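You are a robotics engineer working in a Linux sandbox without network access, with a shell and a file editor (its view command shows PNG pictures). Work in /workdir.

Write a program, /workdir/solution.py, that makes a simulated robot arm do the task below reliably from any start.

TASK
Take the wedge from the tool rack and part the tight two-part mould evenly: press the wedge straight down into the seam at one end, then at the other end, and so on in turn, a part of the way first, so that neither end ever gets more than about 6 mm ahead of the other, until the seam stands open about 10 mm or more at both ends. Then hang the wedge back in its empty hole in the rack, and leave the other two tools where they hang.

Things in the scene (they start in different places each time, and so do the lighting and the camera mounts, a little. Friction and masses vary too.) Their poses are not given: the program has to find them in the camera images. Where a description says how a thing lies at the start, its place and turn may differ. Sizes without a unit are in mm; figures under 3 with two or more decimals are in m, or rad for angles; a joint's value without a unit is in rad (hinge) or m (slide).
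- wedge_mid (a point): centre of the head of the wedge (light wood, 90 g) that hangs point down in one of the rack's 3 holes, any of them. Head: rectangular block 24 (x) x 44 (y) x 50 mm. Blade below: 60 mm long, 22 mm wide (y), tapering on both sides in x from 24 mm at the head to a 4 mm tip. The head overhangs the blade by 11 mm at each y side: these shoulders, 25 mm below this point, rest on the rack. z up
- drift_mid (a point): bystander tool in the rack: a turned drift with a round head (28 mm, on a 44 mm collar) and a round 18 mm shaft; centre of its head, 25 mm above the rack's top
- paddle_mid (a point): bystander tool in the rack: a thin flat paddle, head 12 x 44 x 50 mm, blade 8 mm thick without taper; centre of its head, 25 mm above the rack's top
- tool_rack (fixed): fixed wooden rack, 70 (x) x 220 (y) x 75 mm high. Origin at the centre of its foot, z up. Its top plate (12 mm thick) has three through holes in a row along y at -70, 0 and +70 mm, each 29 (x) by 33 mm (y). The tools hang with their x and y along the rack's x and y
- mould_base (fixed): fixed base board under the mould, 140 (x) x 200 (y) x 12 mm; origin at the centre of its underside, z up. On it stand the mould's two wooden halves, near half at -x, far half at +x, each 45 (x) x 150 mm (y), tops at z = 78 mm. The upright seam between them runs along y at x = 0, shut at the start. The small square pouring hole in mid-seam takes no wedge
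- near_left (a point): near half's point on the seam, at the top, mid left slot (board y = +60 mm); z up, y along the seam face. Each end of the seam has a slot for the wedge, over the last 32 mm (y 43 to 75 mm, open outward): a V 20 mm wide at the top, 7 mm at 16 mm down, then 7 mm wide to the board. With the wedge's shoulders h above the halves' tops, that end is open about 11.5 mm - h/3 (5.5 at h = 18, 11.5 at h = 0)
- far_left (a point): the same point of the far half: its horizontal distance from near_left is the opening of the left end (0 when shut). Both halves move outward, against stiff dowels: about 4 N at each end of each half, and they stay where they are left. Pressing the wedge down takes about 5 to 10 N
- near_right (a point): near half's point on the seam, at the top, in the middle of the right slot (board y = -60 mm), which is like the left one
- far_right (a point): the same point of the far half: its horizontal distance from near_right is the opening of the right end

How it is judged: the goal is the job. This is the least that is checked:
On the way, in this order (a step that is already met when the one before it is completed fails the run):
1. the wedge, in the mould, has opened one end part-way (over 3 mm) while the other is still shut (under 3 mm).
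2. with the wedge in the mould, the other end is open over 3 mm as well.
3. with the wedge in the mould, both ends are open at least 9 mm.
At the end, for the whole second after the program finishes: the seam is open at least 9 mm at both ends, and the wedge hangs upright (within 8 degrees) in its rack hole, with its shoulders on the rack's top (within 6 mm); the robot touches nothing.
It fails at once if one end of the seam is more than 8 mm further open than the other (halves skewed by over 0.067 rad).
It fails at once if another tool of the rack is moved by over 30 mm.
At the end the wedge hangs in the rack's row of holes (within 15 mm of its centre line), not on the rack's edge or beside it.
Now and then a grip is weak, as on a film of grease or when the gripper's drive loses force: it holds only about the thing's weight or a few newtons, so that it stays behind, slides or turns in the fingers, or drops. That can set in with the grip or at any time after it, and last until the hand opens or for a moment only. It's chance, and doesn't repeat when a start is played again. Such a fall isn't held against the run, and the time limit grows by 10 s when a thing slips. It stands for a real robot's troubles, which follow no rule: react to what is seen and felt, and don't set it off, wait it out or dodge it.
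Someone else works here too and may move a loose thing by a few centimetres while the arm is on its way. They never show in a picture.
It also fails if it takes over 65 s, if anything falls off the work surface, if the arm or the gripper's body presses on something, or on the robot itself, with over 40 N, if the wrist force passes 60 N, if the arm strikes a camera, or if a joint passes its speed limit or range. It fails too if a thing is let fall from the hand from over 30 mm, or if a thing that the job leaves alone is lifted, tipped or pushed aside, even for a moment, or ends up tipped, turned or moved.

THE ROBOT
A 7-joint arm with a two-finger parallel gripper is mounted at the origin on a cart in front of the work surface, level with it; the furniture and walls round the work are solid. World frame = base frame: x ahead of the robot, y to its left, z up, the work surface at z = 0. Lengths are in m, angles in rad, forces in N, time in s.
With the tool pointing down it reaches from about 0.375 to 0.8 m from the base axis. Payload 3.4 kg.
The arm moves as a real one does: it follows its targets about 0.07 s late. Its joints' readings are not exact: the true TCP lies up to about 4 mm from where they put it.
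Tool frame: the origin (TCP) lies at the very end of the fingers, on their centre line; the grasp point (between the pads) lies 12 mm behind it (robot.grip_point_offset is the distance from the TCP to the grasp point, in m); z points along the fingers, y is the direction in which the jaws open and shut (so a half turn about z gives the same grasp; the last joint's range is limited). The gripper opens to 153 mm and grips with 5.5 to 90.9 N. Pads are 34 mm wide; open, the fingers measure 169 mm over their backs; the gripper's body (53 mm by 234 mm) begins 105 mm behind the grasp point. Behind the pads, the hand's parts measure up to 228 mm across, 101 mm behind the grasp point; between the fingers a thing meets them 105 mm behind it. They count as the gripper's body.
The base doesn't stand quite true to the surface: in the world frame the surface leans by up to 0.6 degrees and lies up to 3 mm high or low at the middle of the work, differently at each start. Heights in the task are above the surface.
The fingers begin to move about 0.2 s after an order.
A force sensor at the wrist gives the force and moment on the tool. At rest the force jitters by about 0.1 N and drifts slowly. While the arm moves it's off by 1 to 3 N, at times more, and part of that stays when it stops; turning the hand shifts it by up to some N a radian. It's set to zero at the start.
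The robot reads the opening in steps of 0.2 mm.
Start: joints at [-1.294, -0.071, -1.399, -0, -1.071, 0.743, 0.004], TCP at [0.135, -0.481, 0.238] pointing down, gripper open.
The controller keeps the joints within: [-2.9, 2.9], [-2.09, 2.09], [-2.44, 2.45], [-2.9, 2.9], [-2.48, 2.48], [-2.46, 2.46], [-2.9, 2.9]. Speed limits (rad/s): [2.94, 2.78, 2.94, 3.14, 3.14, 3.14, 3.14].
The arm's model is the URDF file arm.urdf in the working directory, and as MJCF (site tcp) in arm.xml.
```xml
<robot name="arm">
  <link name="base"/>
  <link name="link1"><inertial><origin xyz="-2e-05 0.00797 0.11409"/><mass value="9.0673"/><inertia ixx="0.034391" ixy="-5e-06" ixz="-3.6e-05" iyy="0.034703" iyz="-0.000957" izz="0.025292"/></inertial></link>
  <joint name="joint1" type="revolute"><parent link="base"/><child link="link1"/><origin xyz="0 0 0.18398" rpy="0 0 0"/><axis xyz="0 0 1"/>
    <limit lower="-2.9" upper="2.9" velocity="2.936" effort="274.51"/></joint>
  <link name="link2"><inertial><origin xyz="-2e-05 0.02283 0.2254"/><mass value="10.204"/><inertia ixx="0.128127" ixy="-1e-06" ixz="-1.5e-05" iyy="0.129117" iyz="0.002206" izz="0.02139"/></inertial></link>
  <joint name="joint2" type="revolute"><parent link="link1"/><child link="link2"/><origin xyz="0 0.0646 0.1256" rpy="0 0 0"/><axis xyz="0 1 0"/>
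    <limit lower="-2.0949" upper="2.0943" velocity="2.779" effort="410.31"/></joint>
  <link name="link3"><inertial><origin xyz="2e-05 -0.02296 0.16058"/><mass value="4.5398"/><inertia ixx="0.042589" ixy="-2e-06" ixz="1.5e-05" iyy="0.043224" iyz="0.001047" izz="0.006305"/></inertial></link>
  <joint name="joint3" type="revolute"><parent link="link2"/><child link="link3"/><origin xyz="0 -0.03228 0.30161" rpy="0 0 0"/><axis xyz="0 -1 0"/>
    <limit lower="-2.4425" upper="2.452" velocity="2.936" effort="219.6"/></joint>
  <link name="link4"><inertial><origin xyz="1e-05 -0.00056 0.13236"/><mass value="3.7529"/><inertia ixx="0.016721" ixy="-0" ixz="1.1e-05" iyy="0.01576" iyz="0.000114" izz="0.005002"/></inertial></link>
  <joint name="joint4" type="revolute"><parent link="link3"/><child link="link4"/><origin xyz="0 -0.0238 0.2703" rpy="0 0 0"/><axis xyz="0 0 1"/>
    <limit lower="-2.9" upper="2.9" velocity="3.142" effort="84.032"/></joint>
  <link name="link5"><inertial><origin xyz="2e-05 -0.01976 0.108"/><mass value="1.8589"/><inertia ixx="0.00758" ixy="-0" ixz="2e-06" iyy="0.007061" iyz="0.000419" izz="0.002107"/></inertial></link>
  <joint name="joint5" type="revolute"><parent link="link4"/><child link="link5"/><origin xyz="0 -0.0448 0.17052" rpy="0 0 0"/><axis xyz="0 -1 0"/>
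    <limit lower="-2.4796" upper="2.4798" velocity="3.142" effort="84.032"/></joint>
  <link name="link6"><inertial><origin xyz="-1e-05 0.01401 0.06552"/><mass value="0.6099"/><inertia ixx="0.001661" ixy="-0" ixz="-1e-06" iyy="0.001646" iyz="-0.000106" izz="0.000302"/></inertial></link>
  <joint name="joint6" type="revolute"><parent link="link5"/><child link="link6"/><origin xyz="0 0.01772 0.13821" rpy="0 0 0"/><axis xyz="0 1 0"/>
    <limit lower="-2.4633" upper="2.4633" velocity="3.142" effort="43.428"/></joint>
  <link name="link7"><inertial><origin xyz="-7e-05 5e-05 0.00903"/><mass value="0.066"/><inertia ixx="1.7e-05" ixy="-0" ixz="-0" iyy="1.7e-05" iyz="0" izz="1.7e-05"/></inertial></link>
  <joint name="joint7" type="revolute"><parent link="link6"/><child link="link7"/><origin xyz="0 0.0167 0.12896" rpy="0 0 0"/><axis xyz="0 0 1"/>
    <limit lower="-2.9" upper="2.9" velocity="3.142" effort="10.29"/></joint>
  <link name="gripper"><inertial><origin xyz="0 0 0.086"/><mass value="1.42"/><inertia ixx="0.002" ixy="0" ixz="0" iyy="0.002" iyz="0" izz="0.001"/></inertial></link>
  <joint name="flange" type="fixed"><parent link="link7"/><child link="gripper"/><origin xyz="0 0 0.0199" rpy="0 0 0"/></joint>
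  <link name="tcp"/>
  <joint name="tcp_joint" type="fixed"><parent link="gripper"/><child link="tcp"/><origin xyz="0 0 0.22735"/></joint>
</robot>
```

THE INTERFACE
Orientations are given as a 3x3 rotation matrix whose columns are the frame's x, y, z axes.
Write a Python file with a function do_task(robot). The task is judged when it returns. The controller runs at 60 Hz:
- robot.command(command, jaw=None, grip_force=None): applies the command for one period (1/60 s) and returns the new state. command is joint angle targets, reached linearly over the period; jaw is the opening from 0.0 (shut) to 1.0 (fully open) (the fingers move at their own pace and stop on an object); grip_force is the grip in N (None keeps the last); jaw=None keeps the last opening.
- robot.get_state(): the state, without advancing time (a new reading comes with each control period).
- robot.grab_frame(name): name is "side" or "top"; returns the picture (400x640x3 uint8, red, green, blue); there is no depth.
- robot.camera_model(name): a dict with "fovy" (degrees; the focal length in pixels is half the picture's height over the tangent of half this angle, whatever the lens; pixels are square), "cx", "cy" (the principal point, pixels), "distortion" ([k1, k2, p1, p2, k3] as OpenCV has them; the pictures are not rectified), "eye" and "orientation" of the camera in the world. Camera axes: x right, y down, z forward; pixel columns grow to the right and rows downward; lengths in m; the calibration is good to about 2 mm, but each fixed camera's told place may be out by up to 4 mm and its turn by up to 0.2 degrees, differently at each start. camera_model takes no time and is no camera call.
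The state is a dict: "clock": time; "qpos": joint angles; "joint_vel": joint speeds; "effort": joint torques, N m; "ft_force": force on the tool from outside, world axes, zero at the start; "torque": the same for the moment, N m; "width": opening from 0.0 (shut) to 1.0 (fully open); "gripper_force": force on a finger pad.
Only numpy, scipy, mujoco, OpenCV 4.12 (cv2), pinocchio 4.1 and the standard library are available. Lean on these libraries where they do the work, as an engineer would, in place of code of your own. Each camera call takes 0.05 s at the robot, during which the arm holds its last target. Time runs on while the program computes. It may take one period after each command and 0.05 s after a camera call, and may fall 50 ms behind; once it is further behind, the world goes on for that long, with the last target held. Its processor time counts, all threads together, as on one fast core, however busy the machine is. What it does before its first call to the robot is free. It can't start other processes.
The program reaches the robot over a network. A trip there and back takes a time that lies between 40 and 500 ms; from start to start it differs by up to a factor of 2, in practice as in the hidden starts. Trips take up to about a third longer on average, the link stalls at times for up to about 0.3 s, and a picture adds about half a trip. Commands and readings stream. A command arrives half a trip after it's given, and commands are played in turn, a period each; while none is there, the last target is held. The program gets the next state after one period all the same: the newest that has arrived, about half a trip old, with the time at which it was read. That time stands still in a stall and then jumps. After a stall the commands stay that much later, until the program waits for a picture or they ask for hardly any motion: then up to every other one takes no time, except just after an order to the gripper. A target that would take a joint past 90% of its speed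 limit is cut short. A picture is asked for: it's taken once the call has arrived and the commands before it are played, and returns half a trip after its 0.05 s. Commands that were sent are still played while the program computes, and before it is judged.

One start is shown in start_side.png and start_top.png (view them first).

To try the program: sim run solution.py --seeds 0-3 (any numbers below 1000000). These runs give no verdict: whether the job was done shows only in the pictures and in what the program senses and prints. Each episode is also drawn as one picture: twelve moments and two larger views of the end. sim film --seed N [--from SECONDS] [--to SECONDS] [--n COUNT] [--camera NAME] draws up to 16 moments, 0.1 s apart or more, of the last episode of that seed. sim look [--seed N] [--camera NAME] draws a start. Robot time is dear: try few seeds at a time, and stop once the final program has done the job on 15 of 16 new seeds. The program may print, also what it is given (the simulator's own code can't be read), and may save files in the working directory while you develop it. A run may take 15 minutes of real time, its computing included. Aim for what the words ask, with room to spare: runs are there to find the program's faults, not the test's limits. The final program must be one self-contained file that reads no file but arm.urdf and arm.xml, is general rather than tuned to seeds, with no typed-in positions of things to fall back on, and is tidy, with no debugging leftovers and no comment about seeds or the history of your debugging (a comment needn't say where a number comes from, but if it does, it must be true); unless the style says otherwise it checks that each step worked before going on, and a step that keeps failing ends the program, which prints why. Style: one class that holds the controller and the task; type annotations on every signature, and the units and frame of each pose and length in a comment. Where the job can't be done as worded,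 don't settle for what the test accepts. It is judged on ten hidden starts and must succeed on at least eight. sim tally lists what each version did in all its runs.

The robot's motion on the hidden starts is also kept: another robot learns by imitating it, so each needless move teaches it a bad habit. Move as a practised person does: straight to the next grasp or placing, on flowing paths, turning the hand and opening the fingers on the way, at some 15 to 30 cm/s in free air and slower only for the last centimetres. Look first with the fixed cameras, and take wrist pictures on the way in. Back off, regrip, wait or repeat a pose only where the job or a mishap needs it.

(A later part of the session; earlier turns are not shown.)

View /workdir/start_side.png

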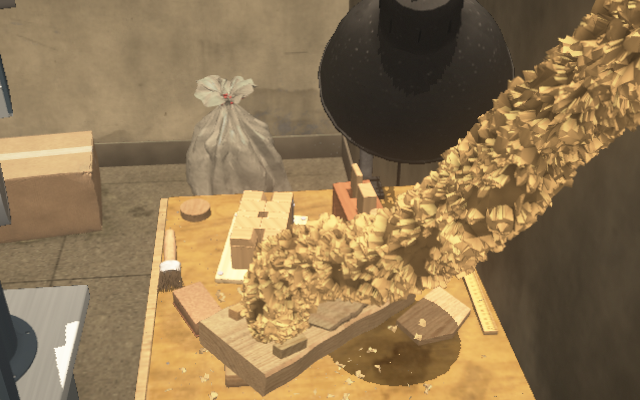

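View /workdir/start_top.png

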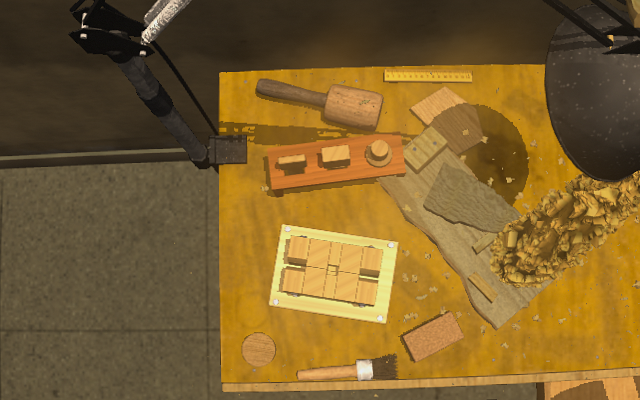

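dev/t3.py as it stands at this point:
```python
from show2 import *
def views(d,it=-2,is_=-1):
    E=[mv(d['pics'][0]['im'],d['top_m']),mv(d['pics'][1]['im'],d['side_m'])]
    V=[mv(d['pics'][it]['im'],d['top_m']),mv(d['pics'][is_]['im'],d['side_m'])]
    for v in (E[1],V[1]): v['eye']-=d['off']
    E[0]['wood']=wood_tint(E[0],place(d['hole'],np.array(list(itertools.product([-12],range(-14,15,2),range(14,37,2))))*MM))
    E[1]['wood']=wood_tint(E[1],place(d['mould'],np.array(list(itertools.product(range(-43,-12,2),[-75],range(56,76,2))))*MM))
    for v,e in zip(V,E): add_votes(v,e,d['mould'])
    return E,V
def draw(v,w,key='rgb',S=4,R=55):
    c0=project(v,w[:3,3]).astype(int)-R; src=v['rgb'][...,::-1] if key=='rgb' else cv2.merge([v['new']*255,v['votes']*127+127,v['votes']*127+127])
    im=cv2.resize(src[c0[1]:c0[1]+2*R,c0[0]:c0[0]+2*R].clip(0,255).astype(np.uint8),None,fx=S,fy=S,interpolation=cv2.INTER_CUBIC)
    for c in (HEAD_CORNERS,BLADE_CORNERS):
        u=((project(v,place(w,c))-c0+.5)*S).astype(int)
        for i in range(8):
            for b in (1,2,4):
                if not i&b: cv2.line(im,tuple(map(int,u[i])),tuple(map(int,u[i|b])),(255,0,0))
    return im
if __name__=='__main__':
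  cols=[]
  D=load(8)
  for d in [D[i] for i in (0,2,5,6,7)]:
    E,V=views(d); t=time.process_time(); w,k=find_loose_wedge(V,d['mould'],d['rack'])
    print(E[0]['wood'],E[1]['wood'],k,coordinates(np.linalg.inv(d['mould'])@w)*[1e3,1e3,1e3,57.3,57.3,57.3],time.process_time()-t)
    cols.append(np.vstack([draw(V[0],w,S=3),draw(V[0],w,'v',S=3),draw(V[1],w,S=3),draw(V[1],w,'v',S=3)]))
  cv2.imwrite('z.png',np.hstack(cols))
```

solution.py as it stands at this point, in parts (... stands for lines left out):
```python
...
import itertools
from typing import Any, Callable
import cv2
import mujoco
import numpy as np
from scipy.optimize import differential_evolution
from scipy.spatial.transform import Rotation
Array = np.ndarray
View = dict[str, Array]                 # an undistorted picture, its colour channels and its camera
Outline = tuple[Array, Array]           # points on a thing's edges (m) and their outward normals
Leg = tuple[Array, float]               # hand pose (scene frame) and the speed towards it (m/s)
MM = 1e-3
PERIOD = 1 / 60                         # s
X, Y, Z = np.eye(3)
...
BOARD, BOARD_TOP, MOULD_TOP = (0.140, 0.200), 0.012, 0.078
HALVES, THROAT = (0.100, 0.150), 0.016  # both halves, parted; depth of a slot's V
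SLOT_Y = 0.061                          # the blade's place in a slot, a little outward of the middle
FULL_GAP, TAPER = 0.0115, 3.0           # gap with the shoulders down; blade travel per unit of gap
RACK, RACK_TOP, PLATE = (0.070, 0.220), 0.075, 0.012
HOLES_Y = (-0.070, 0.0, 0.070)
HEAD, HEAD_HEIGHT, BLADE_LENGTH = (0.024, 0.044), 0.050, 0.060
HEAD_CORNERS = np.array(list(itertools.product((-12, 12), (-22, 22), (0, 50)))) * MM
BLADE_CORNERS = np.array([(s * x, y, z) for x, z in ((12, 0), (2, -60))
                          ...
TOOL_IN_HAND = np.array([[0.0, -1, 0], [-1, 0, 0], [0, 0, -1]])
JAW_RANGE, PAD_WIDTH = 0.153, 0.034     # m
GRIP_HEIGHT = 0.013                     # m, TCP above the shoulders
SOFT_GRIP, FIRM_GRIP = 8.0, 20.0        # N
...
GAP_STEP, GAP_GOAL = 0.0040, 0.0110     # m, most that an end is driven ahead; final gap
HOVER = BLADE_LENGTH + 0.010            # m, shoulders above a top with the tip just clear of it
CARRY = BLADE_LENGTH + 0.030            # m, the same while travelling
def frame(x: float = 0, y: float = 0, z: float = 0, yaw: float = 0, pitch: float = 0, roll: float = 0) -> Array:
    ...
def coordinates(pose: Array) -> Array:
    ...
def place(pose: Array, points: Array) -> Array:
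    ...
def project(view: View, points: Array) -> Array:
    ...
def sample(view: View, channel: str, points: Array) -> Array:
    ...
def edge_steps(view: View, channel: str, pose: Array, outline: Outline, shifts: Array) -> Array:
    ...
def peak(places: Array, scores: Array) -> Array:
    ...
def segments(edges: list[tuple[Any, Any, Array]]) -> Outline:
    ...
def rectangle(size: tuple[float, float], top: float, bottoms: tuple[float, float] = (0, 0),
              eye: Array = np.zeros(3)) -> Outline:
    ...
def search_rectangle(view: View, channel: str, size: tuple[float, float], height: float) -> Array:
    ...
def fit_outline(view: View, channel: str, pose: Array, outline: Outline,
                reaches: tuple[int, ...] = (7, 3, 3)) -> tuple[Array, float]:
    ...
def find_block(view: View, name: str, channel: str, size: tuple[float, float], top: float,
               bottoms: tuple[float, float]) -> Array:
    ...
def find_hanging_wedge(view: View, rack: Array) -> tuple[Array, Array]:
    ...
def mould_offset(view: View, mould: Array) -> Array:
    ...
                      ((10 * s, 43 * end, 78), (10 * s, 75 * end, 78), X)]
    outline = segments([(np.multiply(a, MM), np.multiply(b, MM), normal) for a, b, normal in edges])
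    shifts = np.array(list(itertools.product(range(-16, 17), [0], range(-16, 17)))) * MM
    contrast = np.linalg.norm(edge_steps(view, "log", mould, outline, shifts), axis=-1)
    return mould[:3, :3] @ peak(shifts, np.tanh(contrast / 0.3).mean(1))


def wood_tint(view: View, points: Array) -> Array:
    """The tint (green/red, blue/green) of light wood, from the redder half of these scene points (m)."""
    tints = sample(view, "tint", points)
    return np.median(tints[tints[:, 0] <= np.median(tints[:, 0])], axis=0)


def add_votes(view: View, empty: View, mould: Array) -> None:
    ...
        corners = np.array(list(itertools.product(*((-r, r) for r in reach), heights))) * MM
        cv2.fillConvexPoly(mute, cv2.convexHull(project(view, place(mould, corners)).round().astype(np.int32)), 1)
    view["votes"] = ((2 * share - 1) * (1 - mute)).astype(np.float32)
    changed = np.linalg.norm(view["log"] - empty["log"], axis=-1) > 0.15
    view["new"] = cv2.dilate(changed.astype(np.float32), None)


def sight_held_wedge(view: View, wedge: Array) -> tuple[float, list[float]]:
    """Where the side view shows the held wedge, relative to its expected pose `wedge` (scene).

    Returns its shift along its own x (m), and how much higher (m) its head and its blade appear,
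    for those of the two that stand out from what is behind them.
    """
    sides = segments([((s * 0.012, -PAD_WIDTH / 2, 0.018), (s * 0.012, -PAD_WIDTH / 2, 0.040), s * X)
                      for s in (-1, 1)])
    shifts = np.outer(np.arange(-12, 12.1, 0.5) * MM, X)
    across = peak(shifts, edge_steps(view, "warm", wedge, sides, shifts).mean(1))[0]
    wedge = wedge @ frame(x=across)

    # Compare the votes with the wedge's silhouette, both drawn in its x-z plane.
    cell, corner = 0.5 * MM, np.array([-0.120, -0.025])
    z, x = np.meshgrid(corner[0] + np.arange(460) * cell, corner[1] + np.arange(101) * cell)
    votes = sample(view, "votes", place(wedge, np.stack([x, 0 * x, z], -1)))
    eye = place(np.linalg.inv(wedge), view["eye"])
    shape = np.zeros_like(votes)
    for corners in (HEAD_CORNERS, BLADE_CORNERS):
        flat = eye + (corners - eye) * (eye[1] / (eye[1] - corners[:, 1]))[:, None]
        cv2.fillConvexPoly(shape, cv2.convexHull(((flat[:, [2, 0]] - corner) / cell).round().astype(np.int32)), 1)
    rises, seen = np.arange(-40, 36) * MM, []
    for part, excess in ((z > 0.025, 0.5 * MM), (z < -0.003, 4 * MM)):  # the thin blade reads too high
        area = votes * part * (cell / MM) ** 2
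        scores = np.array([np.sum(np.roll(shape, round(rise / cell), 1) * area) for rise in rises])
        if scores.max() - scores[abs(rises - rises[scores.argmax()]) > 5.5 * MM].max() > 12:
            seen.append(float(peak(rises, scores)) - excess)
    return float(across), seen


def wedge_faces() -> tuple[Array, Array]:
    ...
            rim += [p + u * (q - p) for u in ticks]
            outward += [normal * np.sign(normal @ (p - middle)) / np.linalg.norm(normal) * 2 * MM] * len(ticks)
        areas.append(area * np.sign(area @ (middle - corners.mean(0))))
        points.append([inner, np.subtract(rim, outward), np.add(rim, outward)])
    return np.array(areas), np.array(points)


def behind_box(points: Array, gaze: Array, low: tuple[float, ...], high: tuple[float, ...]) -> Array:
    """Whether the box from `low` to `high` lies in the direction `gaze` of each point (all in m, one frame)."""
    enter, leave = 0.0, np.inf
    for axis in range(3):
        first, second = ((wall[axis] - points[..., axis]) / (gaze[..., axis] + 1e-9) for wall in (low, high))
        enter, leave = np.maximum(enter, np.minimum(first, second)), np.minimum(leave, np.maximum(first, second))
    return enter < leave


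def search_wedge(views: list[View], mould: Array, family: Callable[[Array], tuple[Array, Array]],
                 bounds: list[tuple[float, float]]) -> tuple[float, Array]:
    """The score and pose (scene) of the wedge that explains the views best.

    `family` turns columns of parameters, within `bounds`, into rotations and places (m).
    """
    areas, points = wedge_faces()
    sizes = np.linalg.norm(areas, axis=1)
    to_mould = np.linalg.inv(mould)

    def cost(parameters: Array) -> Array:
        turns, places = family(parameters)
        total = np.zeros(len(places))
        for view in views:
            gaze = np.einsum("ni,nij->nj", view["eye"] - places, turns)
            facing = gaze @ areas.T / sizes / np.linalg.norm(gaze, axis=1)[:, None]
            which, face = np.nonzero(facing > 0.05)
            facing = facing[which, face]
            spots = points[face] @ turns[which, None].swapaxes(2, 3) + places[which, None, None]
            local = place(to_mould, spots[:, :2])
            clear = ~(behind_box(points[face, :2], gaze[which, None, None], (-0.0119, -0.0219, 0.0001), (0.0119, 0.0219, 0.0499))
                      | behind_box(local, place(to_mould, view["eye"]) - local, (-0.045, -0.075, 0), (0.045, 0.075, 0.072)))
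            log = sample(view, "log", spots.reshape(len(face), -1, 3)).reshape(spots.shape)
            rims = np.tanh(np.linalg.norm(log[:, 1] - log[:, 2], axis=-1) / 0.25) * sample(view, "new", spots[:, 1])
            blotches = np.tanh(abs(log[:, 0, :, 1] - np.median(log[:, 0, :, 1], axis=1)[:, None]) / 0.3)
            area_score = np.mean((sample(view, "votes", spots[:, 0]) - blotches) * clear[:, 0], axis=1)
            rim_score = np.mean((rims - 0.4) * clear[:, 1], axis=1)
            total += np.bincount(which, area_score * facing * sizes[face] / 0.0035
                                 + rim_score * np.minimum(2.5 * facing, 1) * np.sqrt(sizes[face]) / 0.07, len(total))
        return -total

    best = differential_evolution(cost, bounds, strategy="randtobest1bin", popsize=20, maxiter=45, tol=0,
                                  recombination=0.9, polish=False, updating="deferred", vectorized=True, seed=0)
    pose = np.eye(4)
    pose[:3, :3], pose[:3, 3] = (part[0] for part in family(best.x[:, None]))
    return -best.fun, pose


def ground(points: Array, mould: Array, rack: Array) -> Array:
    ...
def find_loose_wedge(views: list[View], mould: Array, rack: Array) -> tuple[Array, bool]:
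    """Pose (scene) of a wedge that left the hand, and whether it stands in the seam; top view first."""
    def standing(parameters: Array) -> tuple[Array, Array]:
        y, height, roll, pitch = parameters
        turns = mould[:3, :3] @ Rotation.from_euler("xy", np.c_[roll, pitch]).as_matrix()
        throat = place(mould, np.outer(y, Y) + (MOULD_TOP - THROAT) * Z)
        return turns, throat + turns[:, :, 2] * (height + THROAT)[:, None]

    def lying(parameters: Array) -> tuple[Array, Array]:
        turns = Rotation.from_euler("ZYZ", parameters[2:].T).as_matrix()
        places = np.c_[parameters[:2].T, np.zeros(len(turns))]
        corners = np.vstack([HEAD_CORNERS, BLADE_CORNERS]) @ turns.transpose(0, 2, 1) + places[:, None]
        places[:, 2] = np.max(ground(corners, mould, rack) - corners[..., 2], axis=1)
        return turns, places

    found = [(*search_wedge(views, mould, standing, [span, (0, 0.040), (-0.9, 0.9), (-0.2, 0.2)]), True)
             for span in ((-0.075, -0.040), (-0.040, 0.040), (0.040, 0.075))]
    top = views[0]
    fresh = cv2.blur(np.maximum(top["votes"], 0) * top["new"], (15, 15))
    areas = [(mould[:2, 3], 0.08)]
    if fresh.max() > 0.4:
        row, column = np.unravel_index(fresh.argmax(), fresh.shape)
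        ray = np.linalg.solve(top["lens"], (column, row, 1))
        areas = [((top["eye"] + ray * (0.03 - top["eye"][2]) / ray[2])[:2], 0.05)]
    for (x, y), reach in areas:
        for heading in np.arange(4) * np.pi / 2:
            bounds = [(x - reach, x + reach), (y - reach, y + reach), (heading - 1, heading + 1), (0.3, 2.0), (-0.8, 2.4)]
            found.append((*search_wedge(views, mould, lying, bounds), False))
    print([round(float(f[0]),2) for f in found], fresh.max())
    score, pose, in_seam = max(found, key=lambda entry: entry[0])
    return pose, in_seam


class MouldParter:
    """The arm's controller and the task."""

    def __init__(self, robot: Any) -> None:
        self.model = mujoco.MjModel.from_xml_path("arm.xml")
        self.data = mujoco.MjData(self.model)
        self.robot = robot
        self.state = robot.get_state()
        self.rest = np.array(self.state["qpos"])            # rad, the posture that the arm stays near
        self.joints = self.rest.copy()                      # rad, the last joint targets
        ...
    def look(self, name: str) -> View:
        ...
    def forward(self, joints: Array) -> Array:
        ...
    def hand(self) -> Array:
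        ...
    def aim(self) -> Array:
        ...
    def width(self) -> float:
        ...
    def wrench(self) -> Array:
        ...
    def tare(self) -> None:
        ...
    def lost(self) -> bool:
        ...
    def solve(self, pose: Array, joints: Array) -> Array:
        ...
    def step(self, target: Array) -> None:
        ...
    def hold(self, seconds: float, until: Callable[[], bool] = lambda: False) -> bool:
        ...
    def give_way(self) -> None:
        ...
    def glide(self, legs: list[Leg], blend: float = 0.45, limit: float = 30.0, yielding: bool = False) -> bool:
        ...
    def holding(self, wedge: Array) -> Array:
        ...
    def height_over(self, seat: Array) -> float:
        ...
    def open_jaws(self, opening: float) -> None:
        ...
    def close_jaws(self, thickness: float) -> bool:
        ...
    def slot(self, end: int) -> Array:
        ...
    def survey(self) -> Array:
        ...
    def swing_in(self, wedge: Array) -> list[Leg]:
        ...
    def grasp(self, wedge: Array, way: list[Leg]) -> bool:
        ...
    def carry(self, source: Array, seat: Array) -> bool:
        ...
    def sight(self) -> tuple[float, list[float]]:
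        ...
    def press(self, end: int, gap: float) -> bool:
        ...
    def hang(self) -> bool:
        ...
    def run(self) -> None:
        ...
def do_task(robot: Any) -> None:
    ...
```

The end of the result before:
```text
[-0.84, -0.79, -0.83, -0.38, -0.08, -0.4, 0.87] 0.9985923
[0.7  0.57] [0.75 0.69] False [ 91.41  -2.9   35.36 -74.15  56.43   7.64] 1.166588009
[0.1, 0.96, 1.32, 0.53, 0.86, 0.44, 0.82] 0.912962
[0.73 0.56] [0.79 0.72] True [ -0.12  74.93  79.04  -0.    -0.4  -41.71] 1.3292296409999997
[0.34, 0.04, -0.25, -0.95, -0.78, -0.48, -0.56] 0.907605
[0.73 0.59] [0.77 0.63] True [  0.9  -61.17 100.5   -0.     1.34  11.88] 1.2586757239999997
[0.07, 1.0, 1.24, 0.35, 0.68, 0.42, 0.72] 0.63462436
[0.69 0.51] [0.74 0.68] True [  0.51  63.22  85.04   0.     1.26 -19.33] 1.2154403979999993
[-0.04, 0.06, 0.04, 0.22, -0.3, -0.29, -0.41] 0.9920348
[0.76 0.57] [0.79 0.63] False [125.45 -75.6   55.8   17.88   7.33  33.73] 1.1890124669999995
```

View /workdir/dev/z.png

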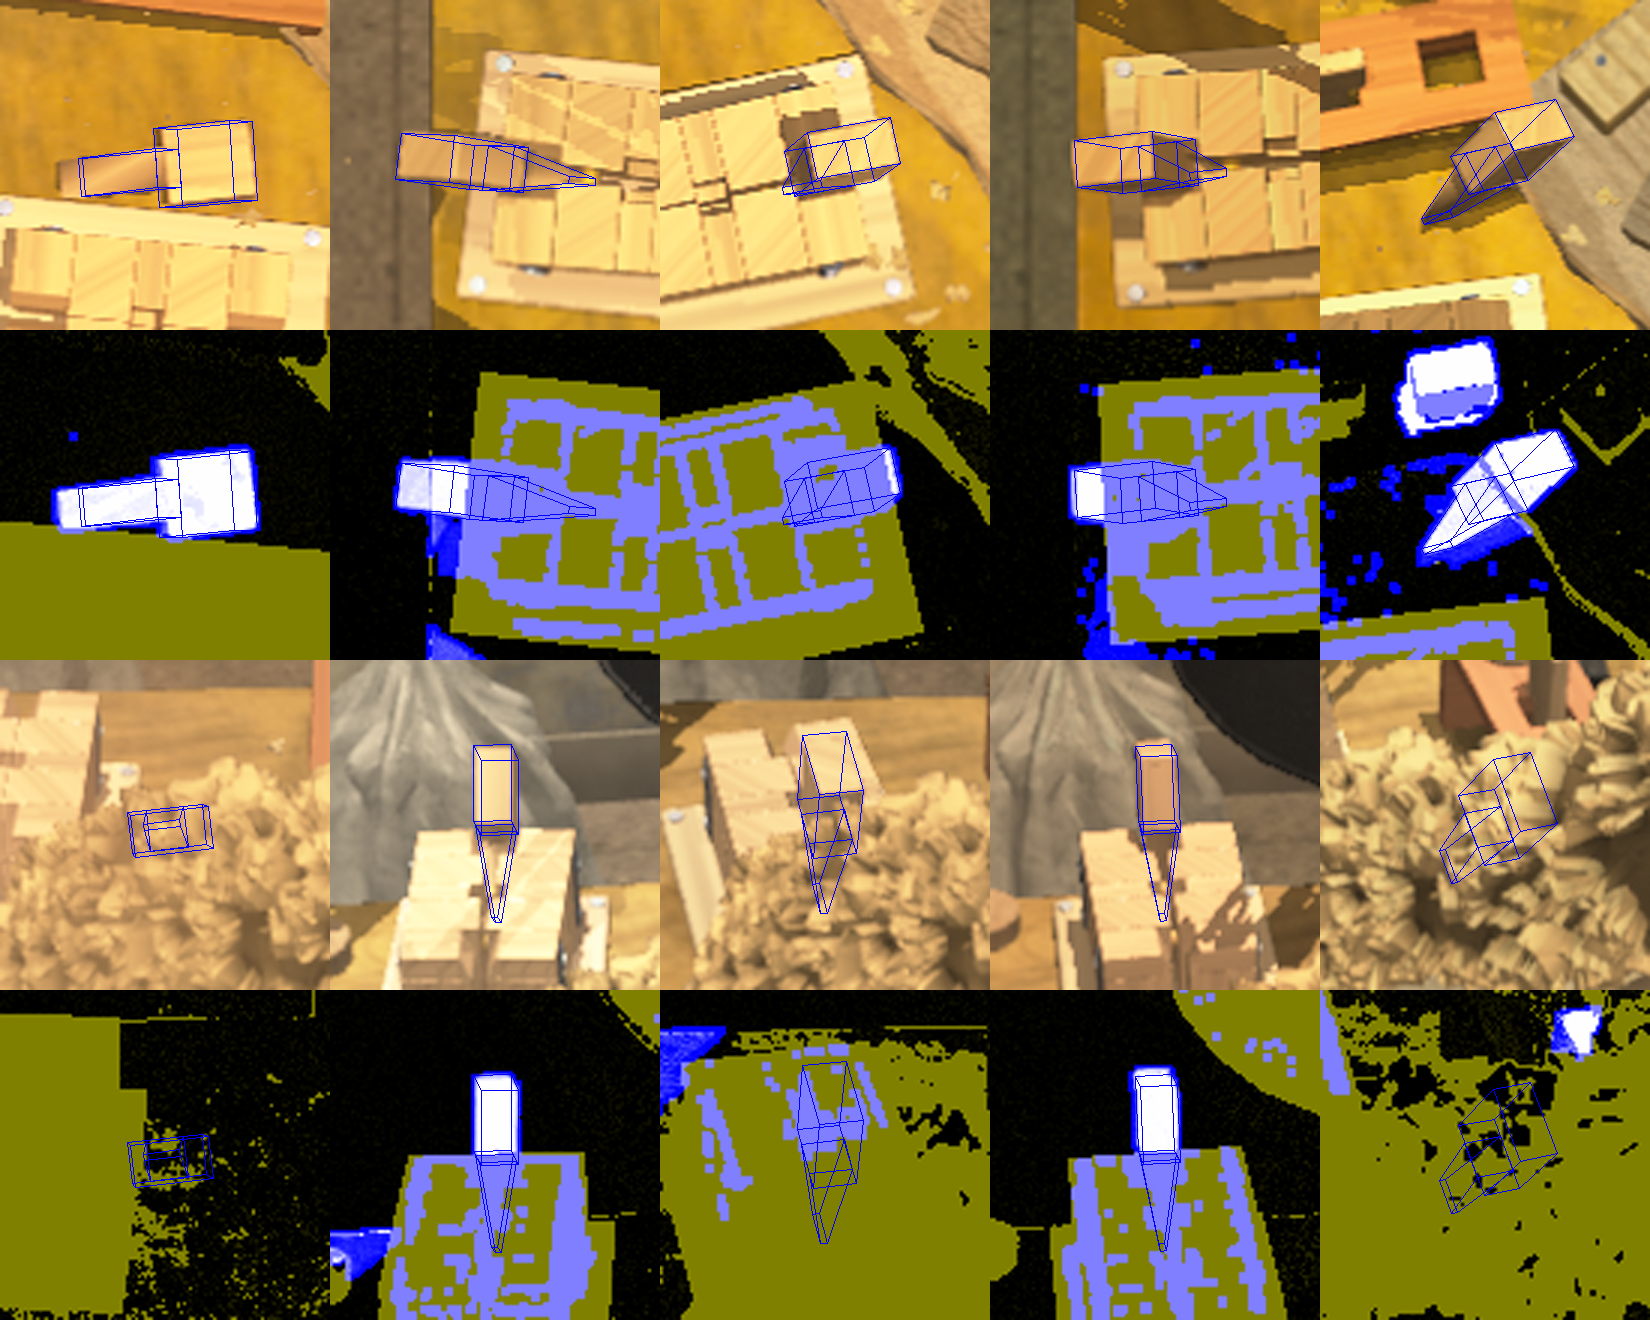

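```bash
cd /workdir; python - <<'E'
s=open('solution.py').read()
a=s.index('def wood_tint'); b=s.index('def sight_held_wedge')
s=s[:a]+'''def note_background(view: View, wood: Array, mould: Array, hole: Array) -> None:
    """Add to a first view the tint of light wood, read at the scene points `wood` (m), and where such wood is."""
    tints = sample(view, "tint", wood)
    view["wood"] = np.median(tints[tints[:, 0] <= np.median(tints[:, 0])], axis=0)
    view["wooden"] = (np.linalg.norm(view["tint"] - view["wood"], axis=-1) < 0.06).astype(np.uint8)
    for pose, x, y, heights in ((mould, 56, 78, (12, 80)), (mould, 72, 102, (0, 12)), (hole, 17, 27, (0, 52))):
        corners = place(pose, np.array(list(itertools.product((-x, x), (-y, y), heights))) * MM)
        cv2.fillConvexPoly(view["wooden"], cv2.convexHull(project(view, corners).round().astype(np.int32)), 1)


def add_votes(view: View, background: View) -> None:
    """Add channels on what has come into the view since `background` was taken.

    "votes" is +1 for light wood and -1 for the background. It is 0 where neither can be told:
    on the dark lamp, on the bluish fingers, and with wood behind. "new" marks any change.
    """
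    span = background["wood"] - background["tint"]
    share = np.clip(np.sum((view["tint"] - background["tint"]) * span, -1) / (np.sum(span ** 2, -1) + 1e-6), 0, 1)
    share[(view["rgb"][..., 0] > 240) & (background["rgb"][..., 0] < 225)] = 1  # glare washes the tint out
    mute = (background["wooden"] > 0) | (view["rgb"][..., 0] < 55) | (view["pale"] > background["wood"][1] + 0.22)
    view["votes"] = ((2 * share - 1) * ~mute).astype(np.float32)
    changed = np.linalg.norm(view["log"] - background["log"], axis=-1) > 0.15
    view["new"] = cv2.dilate(changed.astype(np.float32), None)


'''+s[b:]
s=s.replace('''            total += np.bincount(which, area_score * facing * sizes[face] / 0.0035
                                 + rim_score * np.minimum(2.5 * facing, 1) * np.sqrt(sizes[face]) / 0.07, len(total))
''','''            score = np.bincount(which, area_score * facing * sizes[face] / 0.0035
                                + rim_score * np.minimum(2.5 * facing, 1) * np.sqrt(sizes[face]) / 0.07, len(total))
            total += score if view is views[0] else np.maximum(score, 0)  # a further view may be blocked
''')
s=s.replace('''            clear = ~(behind_box(points[face, :2], gaze[which, None, None], (-0.0119, -0.0219, 0.0001), (0.0119, 0.0219, 0.0499))
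                      | behind_box(local, place(to_mould, view["eye"]) - local, (-0.045, -0.075, 0), (0.045, 0.075, 0.072)))
''','''            clear = ~(behind_box(points[face, :2], gaze[which, None, None], *head_box)
                      | behind_box(local, place(to_mould, view["eye"]) - local, *mould_box))
''').replace('''    to_mould = np.linalg.inv(mould)

    def cost''','''    to_mould = np.linalg.inv(mould)
    head_box = HEAD_CORNERS.min(0) + 0.1 * MM, HEAD_CORNERS.max(0) - 0.1 * MM
    mould_box = np.array([-0.045, -0.075, 0]), np.array([0.045, 0.075, MOULD_TOP - 6 * MM])

    def cost''').replace("low: tuple[float, ...], high: tuple[float, ...]","low: Array, high: Array")
a=s.index('    found = [(*search_wedge'); b=s.index('class MouldParter')
s=s[:a]+'''    found = [(*search_wedge(views, mould, standing, [span, (0, 0.040), (-0.9, 0.9), (-0.2, 0.2)]), True)
             for span in ((-0.075, -0.040), (-0.040, 0.040), (0.040, 0.075))]
    top, (x, y), reach = views[0], mould[:2, 3], 0.09
    fresh = cv2.blur(np.maximum(top["votes"], 0) * top["new"], (15, 15))
    if fresh.max() > 0.4:
        row, column = np.unravel_index(fresh.argmax(), fresh.shape)
        ray = np.linalg.solve(top["lens"], (column, row, 1))
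        (x, y, _), reach = top["eye"] + ray * (0.03 - top["eye"][2]) / ray[2], 0.06
    square, flat = [(x - reach, x + reach), (y - reach, y + reach)], np.pi / 2
    for heading in np.arange(4) * np.pi / 2:
        around = square + [(heading - 1, heading + 1)]
        found.append((*search_wedge(views, mould, lying, around + [(0.3, 2.0), (-0.8, 2.4)]), False))
        for spin in (0, np.pi / 2):  # lying flat on a face is the likeliest rest
            score, pose = search_wedge(views, mould, lying, around + [(flat, flat), (spin, spin)], 25)
            found.append((score + 0.1, pose, False))
    print([round(float(f[0]),2) for f in found], fresh.max())
    score, pose, in_seam = max(found, key=lambda entry: entry[0])
    if score < 0.1:
        raise RuntimeError("the wedge is nowhere to be seen")
    return pose, in_seam


'''+s[b:]
s=s.replace("bounds: list[tuple[float, float]]) ->","bounds: list[tuple[float, float]], rounds: int = 45) ->").replace("maxiter=45","maxiter=rounds")
open('solution.py','w').write(s)
t=open('dev/t3.py').read()
t=t.replace("E[0]['wood']=wood_tint(E[0],","note_background(E[0],").replace("E[1]['wood']=wood_tint(E[1],","note_background(E[1],").replace("*MM))\n","*MM),d['mould'],d['hole'])\n").replace("add_votes(v,e,d['mould'])","add_votes(v,e)")
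open('dev/t3.py','w').write(t)
E
cd dev; OMP_NUM_THREADS=1 python t3.py; cat > t4.py <<'E'
from t3 import *
for d in load(int(sys.argv[1])):
    out=[]
    for i,p in enumerate(d['pics'][2:-2],2):
        if p['in_hand'] is None or p['name']!='side': continue
        E,V=views(d,-2,i); a,r=sight_held_wedge(V[1],frame(*-p['bias'])@CT.forward(p['st']['qpos'])@p['in_hand']); out.append((round(a*1e3,1),[round(x*1e3,1) for x in r]))
        if i==2:
            w=frame(*-p['bias'])@CT.forward(p['st']['qpos'])@p['in_hand']@frame(x=a)
            print(E[1]['wood'],np.median(sample(V[1],'tint',place(w,np.array([(0,-22,z) for z in range(10,40)])*MM)),0),end=' ')
    print(out)
E
python t4.py 12
```

View /workdir/dev/z.png

```text
[-0.24, -0.21, -0.23, 0.74, 0.7, 0.41, 0.7, 0.48, 0.75, 0.74, 0.24, 0.2, 1.77, 1.73, 1.08] 0.9985923
[0.7  0.57] [0.75 0.69] False [  90.88    0.46   27.39 -231.88   73.07 -157.07] 2.001293789
[0.05, 0.96, 1.32, 0.21, 0.09, 0.36, 0.87, 0.07, 0.89, 0.22, 0.12, 0.22, 0.8, 0.21, 0.45] 0.912962
[0.73 0.56] [0.79 0.72] True [ -0.12  74.87  79.12   0.    -0.41 -41.83] 2.1017146879999995
[0.44, 0.18, -0.05, 0.06, 0.16, 0.05, 0.36, 0.07, 0.3, 0.09, -0.07, -0.03, 0.5, -0.03, 0.36] 0.4013997
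[0.73 0.59] [0.77 0.63] False [-146.61   88.7    40.79   -4.86    0.72   58.45] 1.9761906900000001
[0.13, 1.0, 1.25, 0.33, -0.08, 0.24, 0.54, -0.05, 0.64, 0.11, 0.02, 0.16, 0.53, 0.11, 0.17] 0.63462436
[0.69 0.51] [0.74 0.68] True [  0.5   69.39  84.35   0.     1.28 -13.2 ] 2.034503162000001
[0.15, 0.17, 0.06, 1.52, 0.0, 0.41, 0.97, -0.14, 0.24, 0.78, -0.19, 0.24, 1.52, -0.01, 0.41] 0.9920348
[0.76 0.57] [0.79 0.63] False [125.52 -75.69  55.77  17.43   7.75  33.73] 2.0692776959999986
[0.79 0.73] [0.79 0.74] [(-0.4, [0.5]), (-0.8, [-0.3, 0.4]), (-1.4, [0.3]), (-0.7, [-0.6, 0.3])]
[0.78 0.7 ] [0.77 0.71] [(-4.2, [-1.9]), (0.7, [-1.1, -0.3]), (0.8, [-2.5]), (0.4, [-1.4, -0.4])]
[0.76 0.68] [0.77 0.69] [(-2.3, [-2.0]), (0.9, [-0.6]), (0.5, [-5.0]), (0.8, [-0.7])]
[0.79 0.72] [0.79 0.72] [(0.3, [0.2]), (0.4, [3.2, 4.0]), (-0.4, [1.5]), (-0.0, [3.2, 3.8])]
[]
[]
[0.79 0.72] [0.79 0.72] [(-1.4, [-3.5]), (0.8, [-0.8, 2.3])]
[]
[]
[0.77 0.63] [0.78 0.71] [(-2.1, [-2.8])]
[0.74 0.68] [0.75 0.69] [(-2.6, [-0.7]), (0.0, [-0.4, 2.0])]
[0.79 0.63] [0.79 0.69] [(-2.9, [-4.4]), (0.9, [-4.9, -0.5]), (0.3, [-6.0]), (0.3, [-4.6, -0.5])]
Traceback (most recent call last):
  File "/workdir/dev/t3.py", line 26, in <module>
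    cv2.imwrite('z.png',np.hstack(cols))
                        ~~~~~~~~~^^^^^^
ValueError: all the input array dimensions except for the concatenation axis must match exactly, but along dimension 0, the array at index 0 has size 1320 and the array at index 2 has size 1134
```

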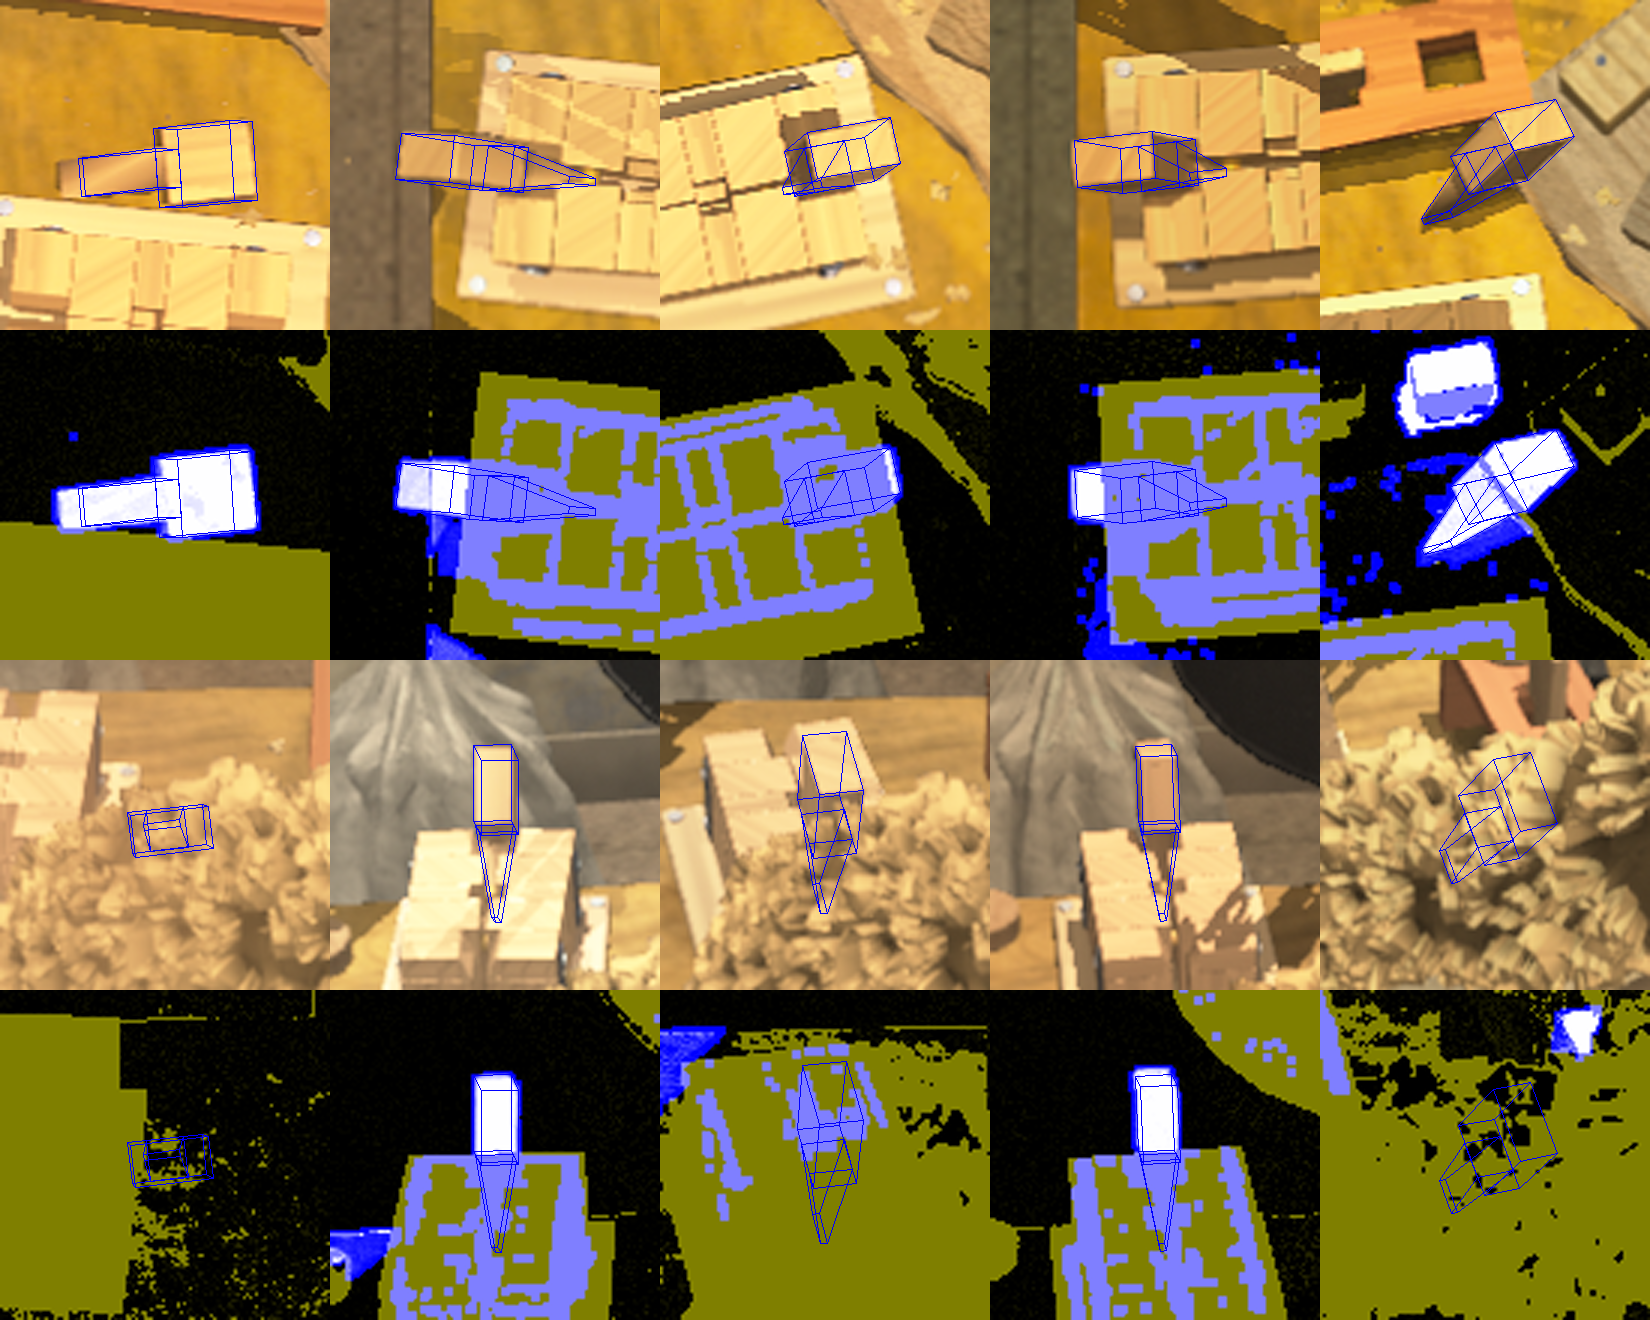

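```bash
cd /workdir; python - <<'E'
s=open('solution.py').read()
s=s.replace('''    view["wood"] = np.median(tints[tints[:, 0] <= np.median(tints[:, 0])], axis=0)
''','''    pinkness = tints[:, 1] - tints[:, 0]  # the yellower carving may hide some of the points
    view["wood"] = np.median(tints[pinkness >= np.quantile(pinkness, 0.75)], axis=0)
''')
s=s.replace('''    share[(view["rgb"][..., 0] > 240) & (background["rgb"][..., 0] < 225)] = 1  # glare washes the tint out
''','''    glare, old_glare = ((v["rgb"][..., 0] > 240) & (v["pale"] > background["wood"][1] - 0.05) for v in (view, background))
    share[glare & ~old_glare] = 1  # brightly lit wood loses its tint
''').replace("fresh.max() > 0.4","fresh.max() > 0.55").replace("score + 0.1, pose","score + 0.2, pose")
open('solution.py','w').write(s)
E
cd dev; python t4.py 12; python - <<'E'
from t3 import *
D=load(12); cols=[]
for d in (D[-1],D[3],D[6],D[9]):
  for i in (2,3):
    p=d['pics'][i]
    if p['in_hand'] is None: continue
    E,V=views(d,-2,i); w=frame(*-p['bias'])@CT.forward(p['st']['qpos'])@p['in_hand']; a,r=sight_held_wedge(V[1],w); w=w@frame(x=a)
    cols.append(np.vstack([draw(V[1],w,k,S=8,R=45)[:500,230:490] for k in('rgb','v')]))
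cv2.imwrite('z.png',np.hstack(cols))
E
```

View /workdir/dev/z.png

```text
[0.79 0.74] [0.79 0.74] [(-0.4, [0.5]), (-0.8, [-0.5, 0.3]), (-1.4, [0.4]), (-0.7, [-0.5, 0.1])]
[0.77 0.7 ] [0.77 0.71] [(-4.2, [-2.0]), (0.7, [-1.2, -0.3]), (0.8, [-2.5]), (0.4, [-1.5, -0.4])]
[0.76 0.69] [0.77 0.69] [(-2.3, [-2.0]), (0.9, [-0.7]), (0.5, [-5.0]), (0.8, [-0.8])]
[0.79 0.72] [0.79 0.72] [(0.3, [0.3]), (0.4, [3.2, 4.0]), (-0.4, [1.5]), (-0.0, [3.2, 3.7])]
[]
[]
[0.79 0.72] [0.79 0.72] [(-1.4, [-3.5]), (0.8, [-0.8, 2.1])]
[]
[]
[0.77 0.63] [0.78 0.71] [(-2.1, [-2.7])]
[0.74 0.69] [0.75 0.69] [(-2.6, [-0.6]), (0.0, [-0.4, 2.0])]
[0.79 0.64] [0.79 0.69] [(-2.9, [-4.2]), (0.9, [-4.7, -1.1]), (0.3, [-6.0]), (0.3, [-4.5, -1.2])]
```

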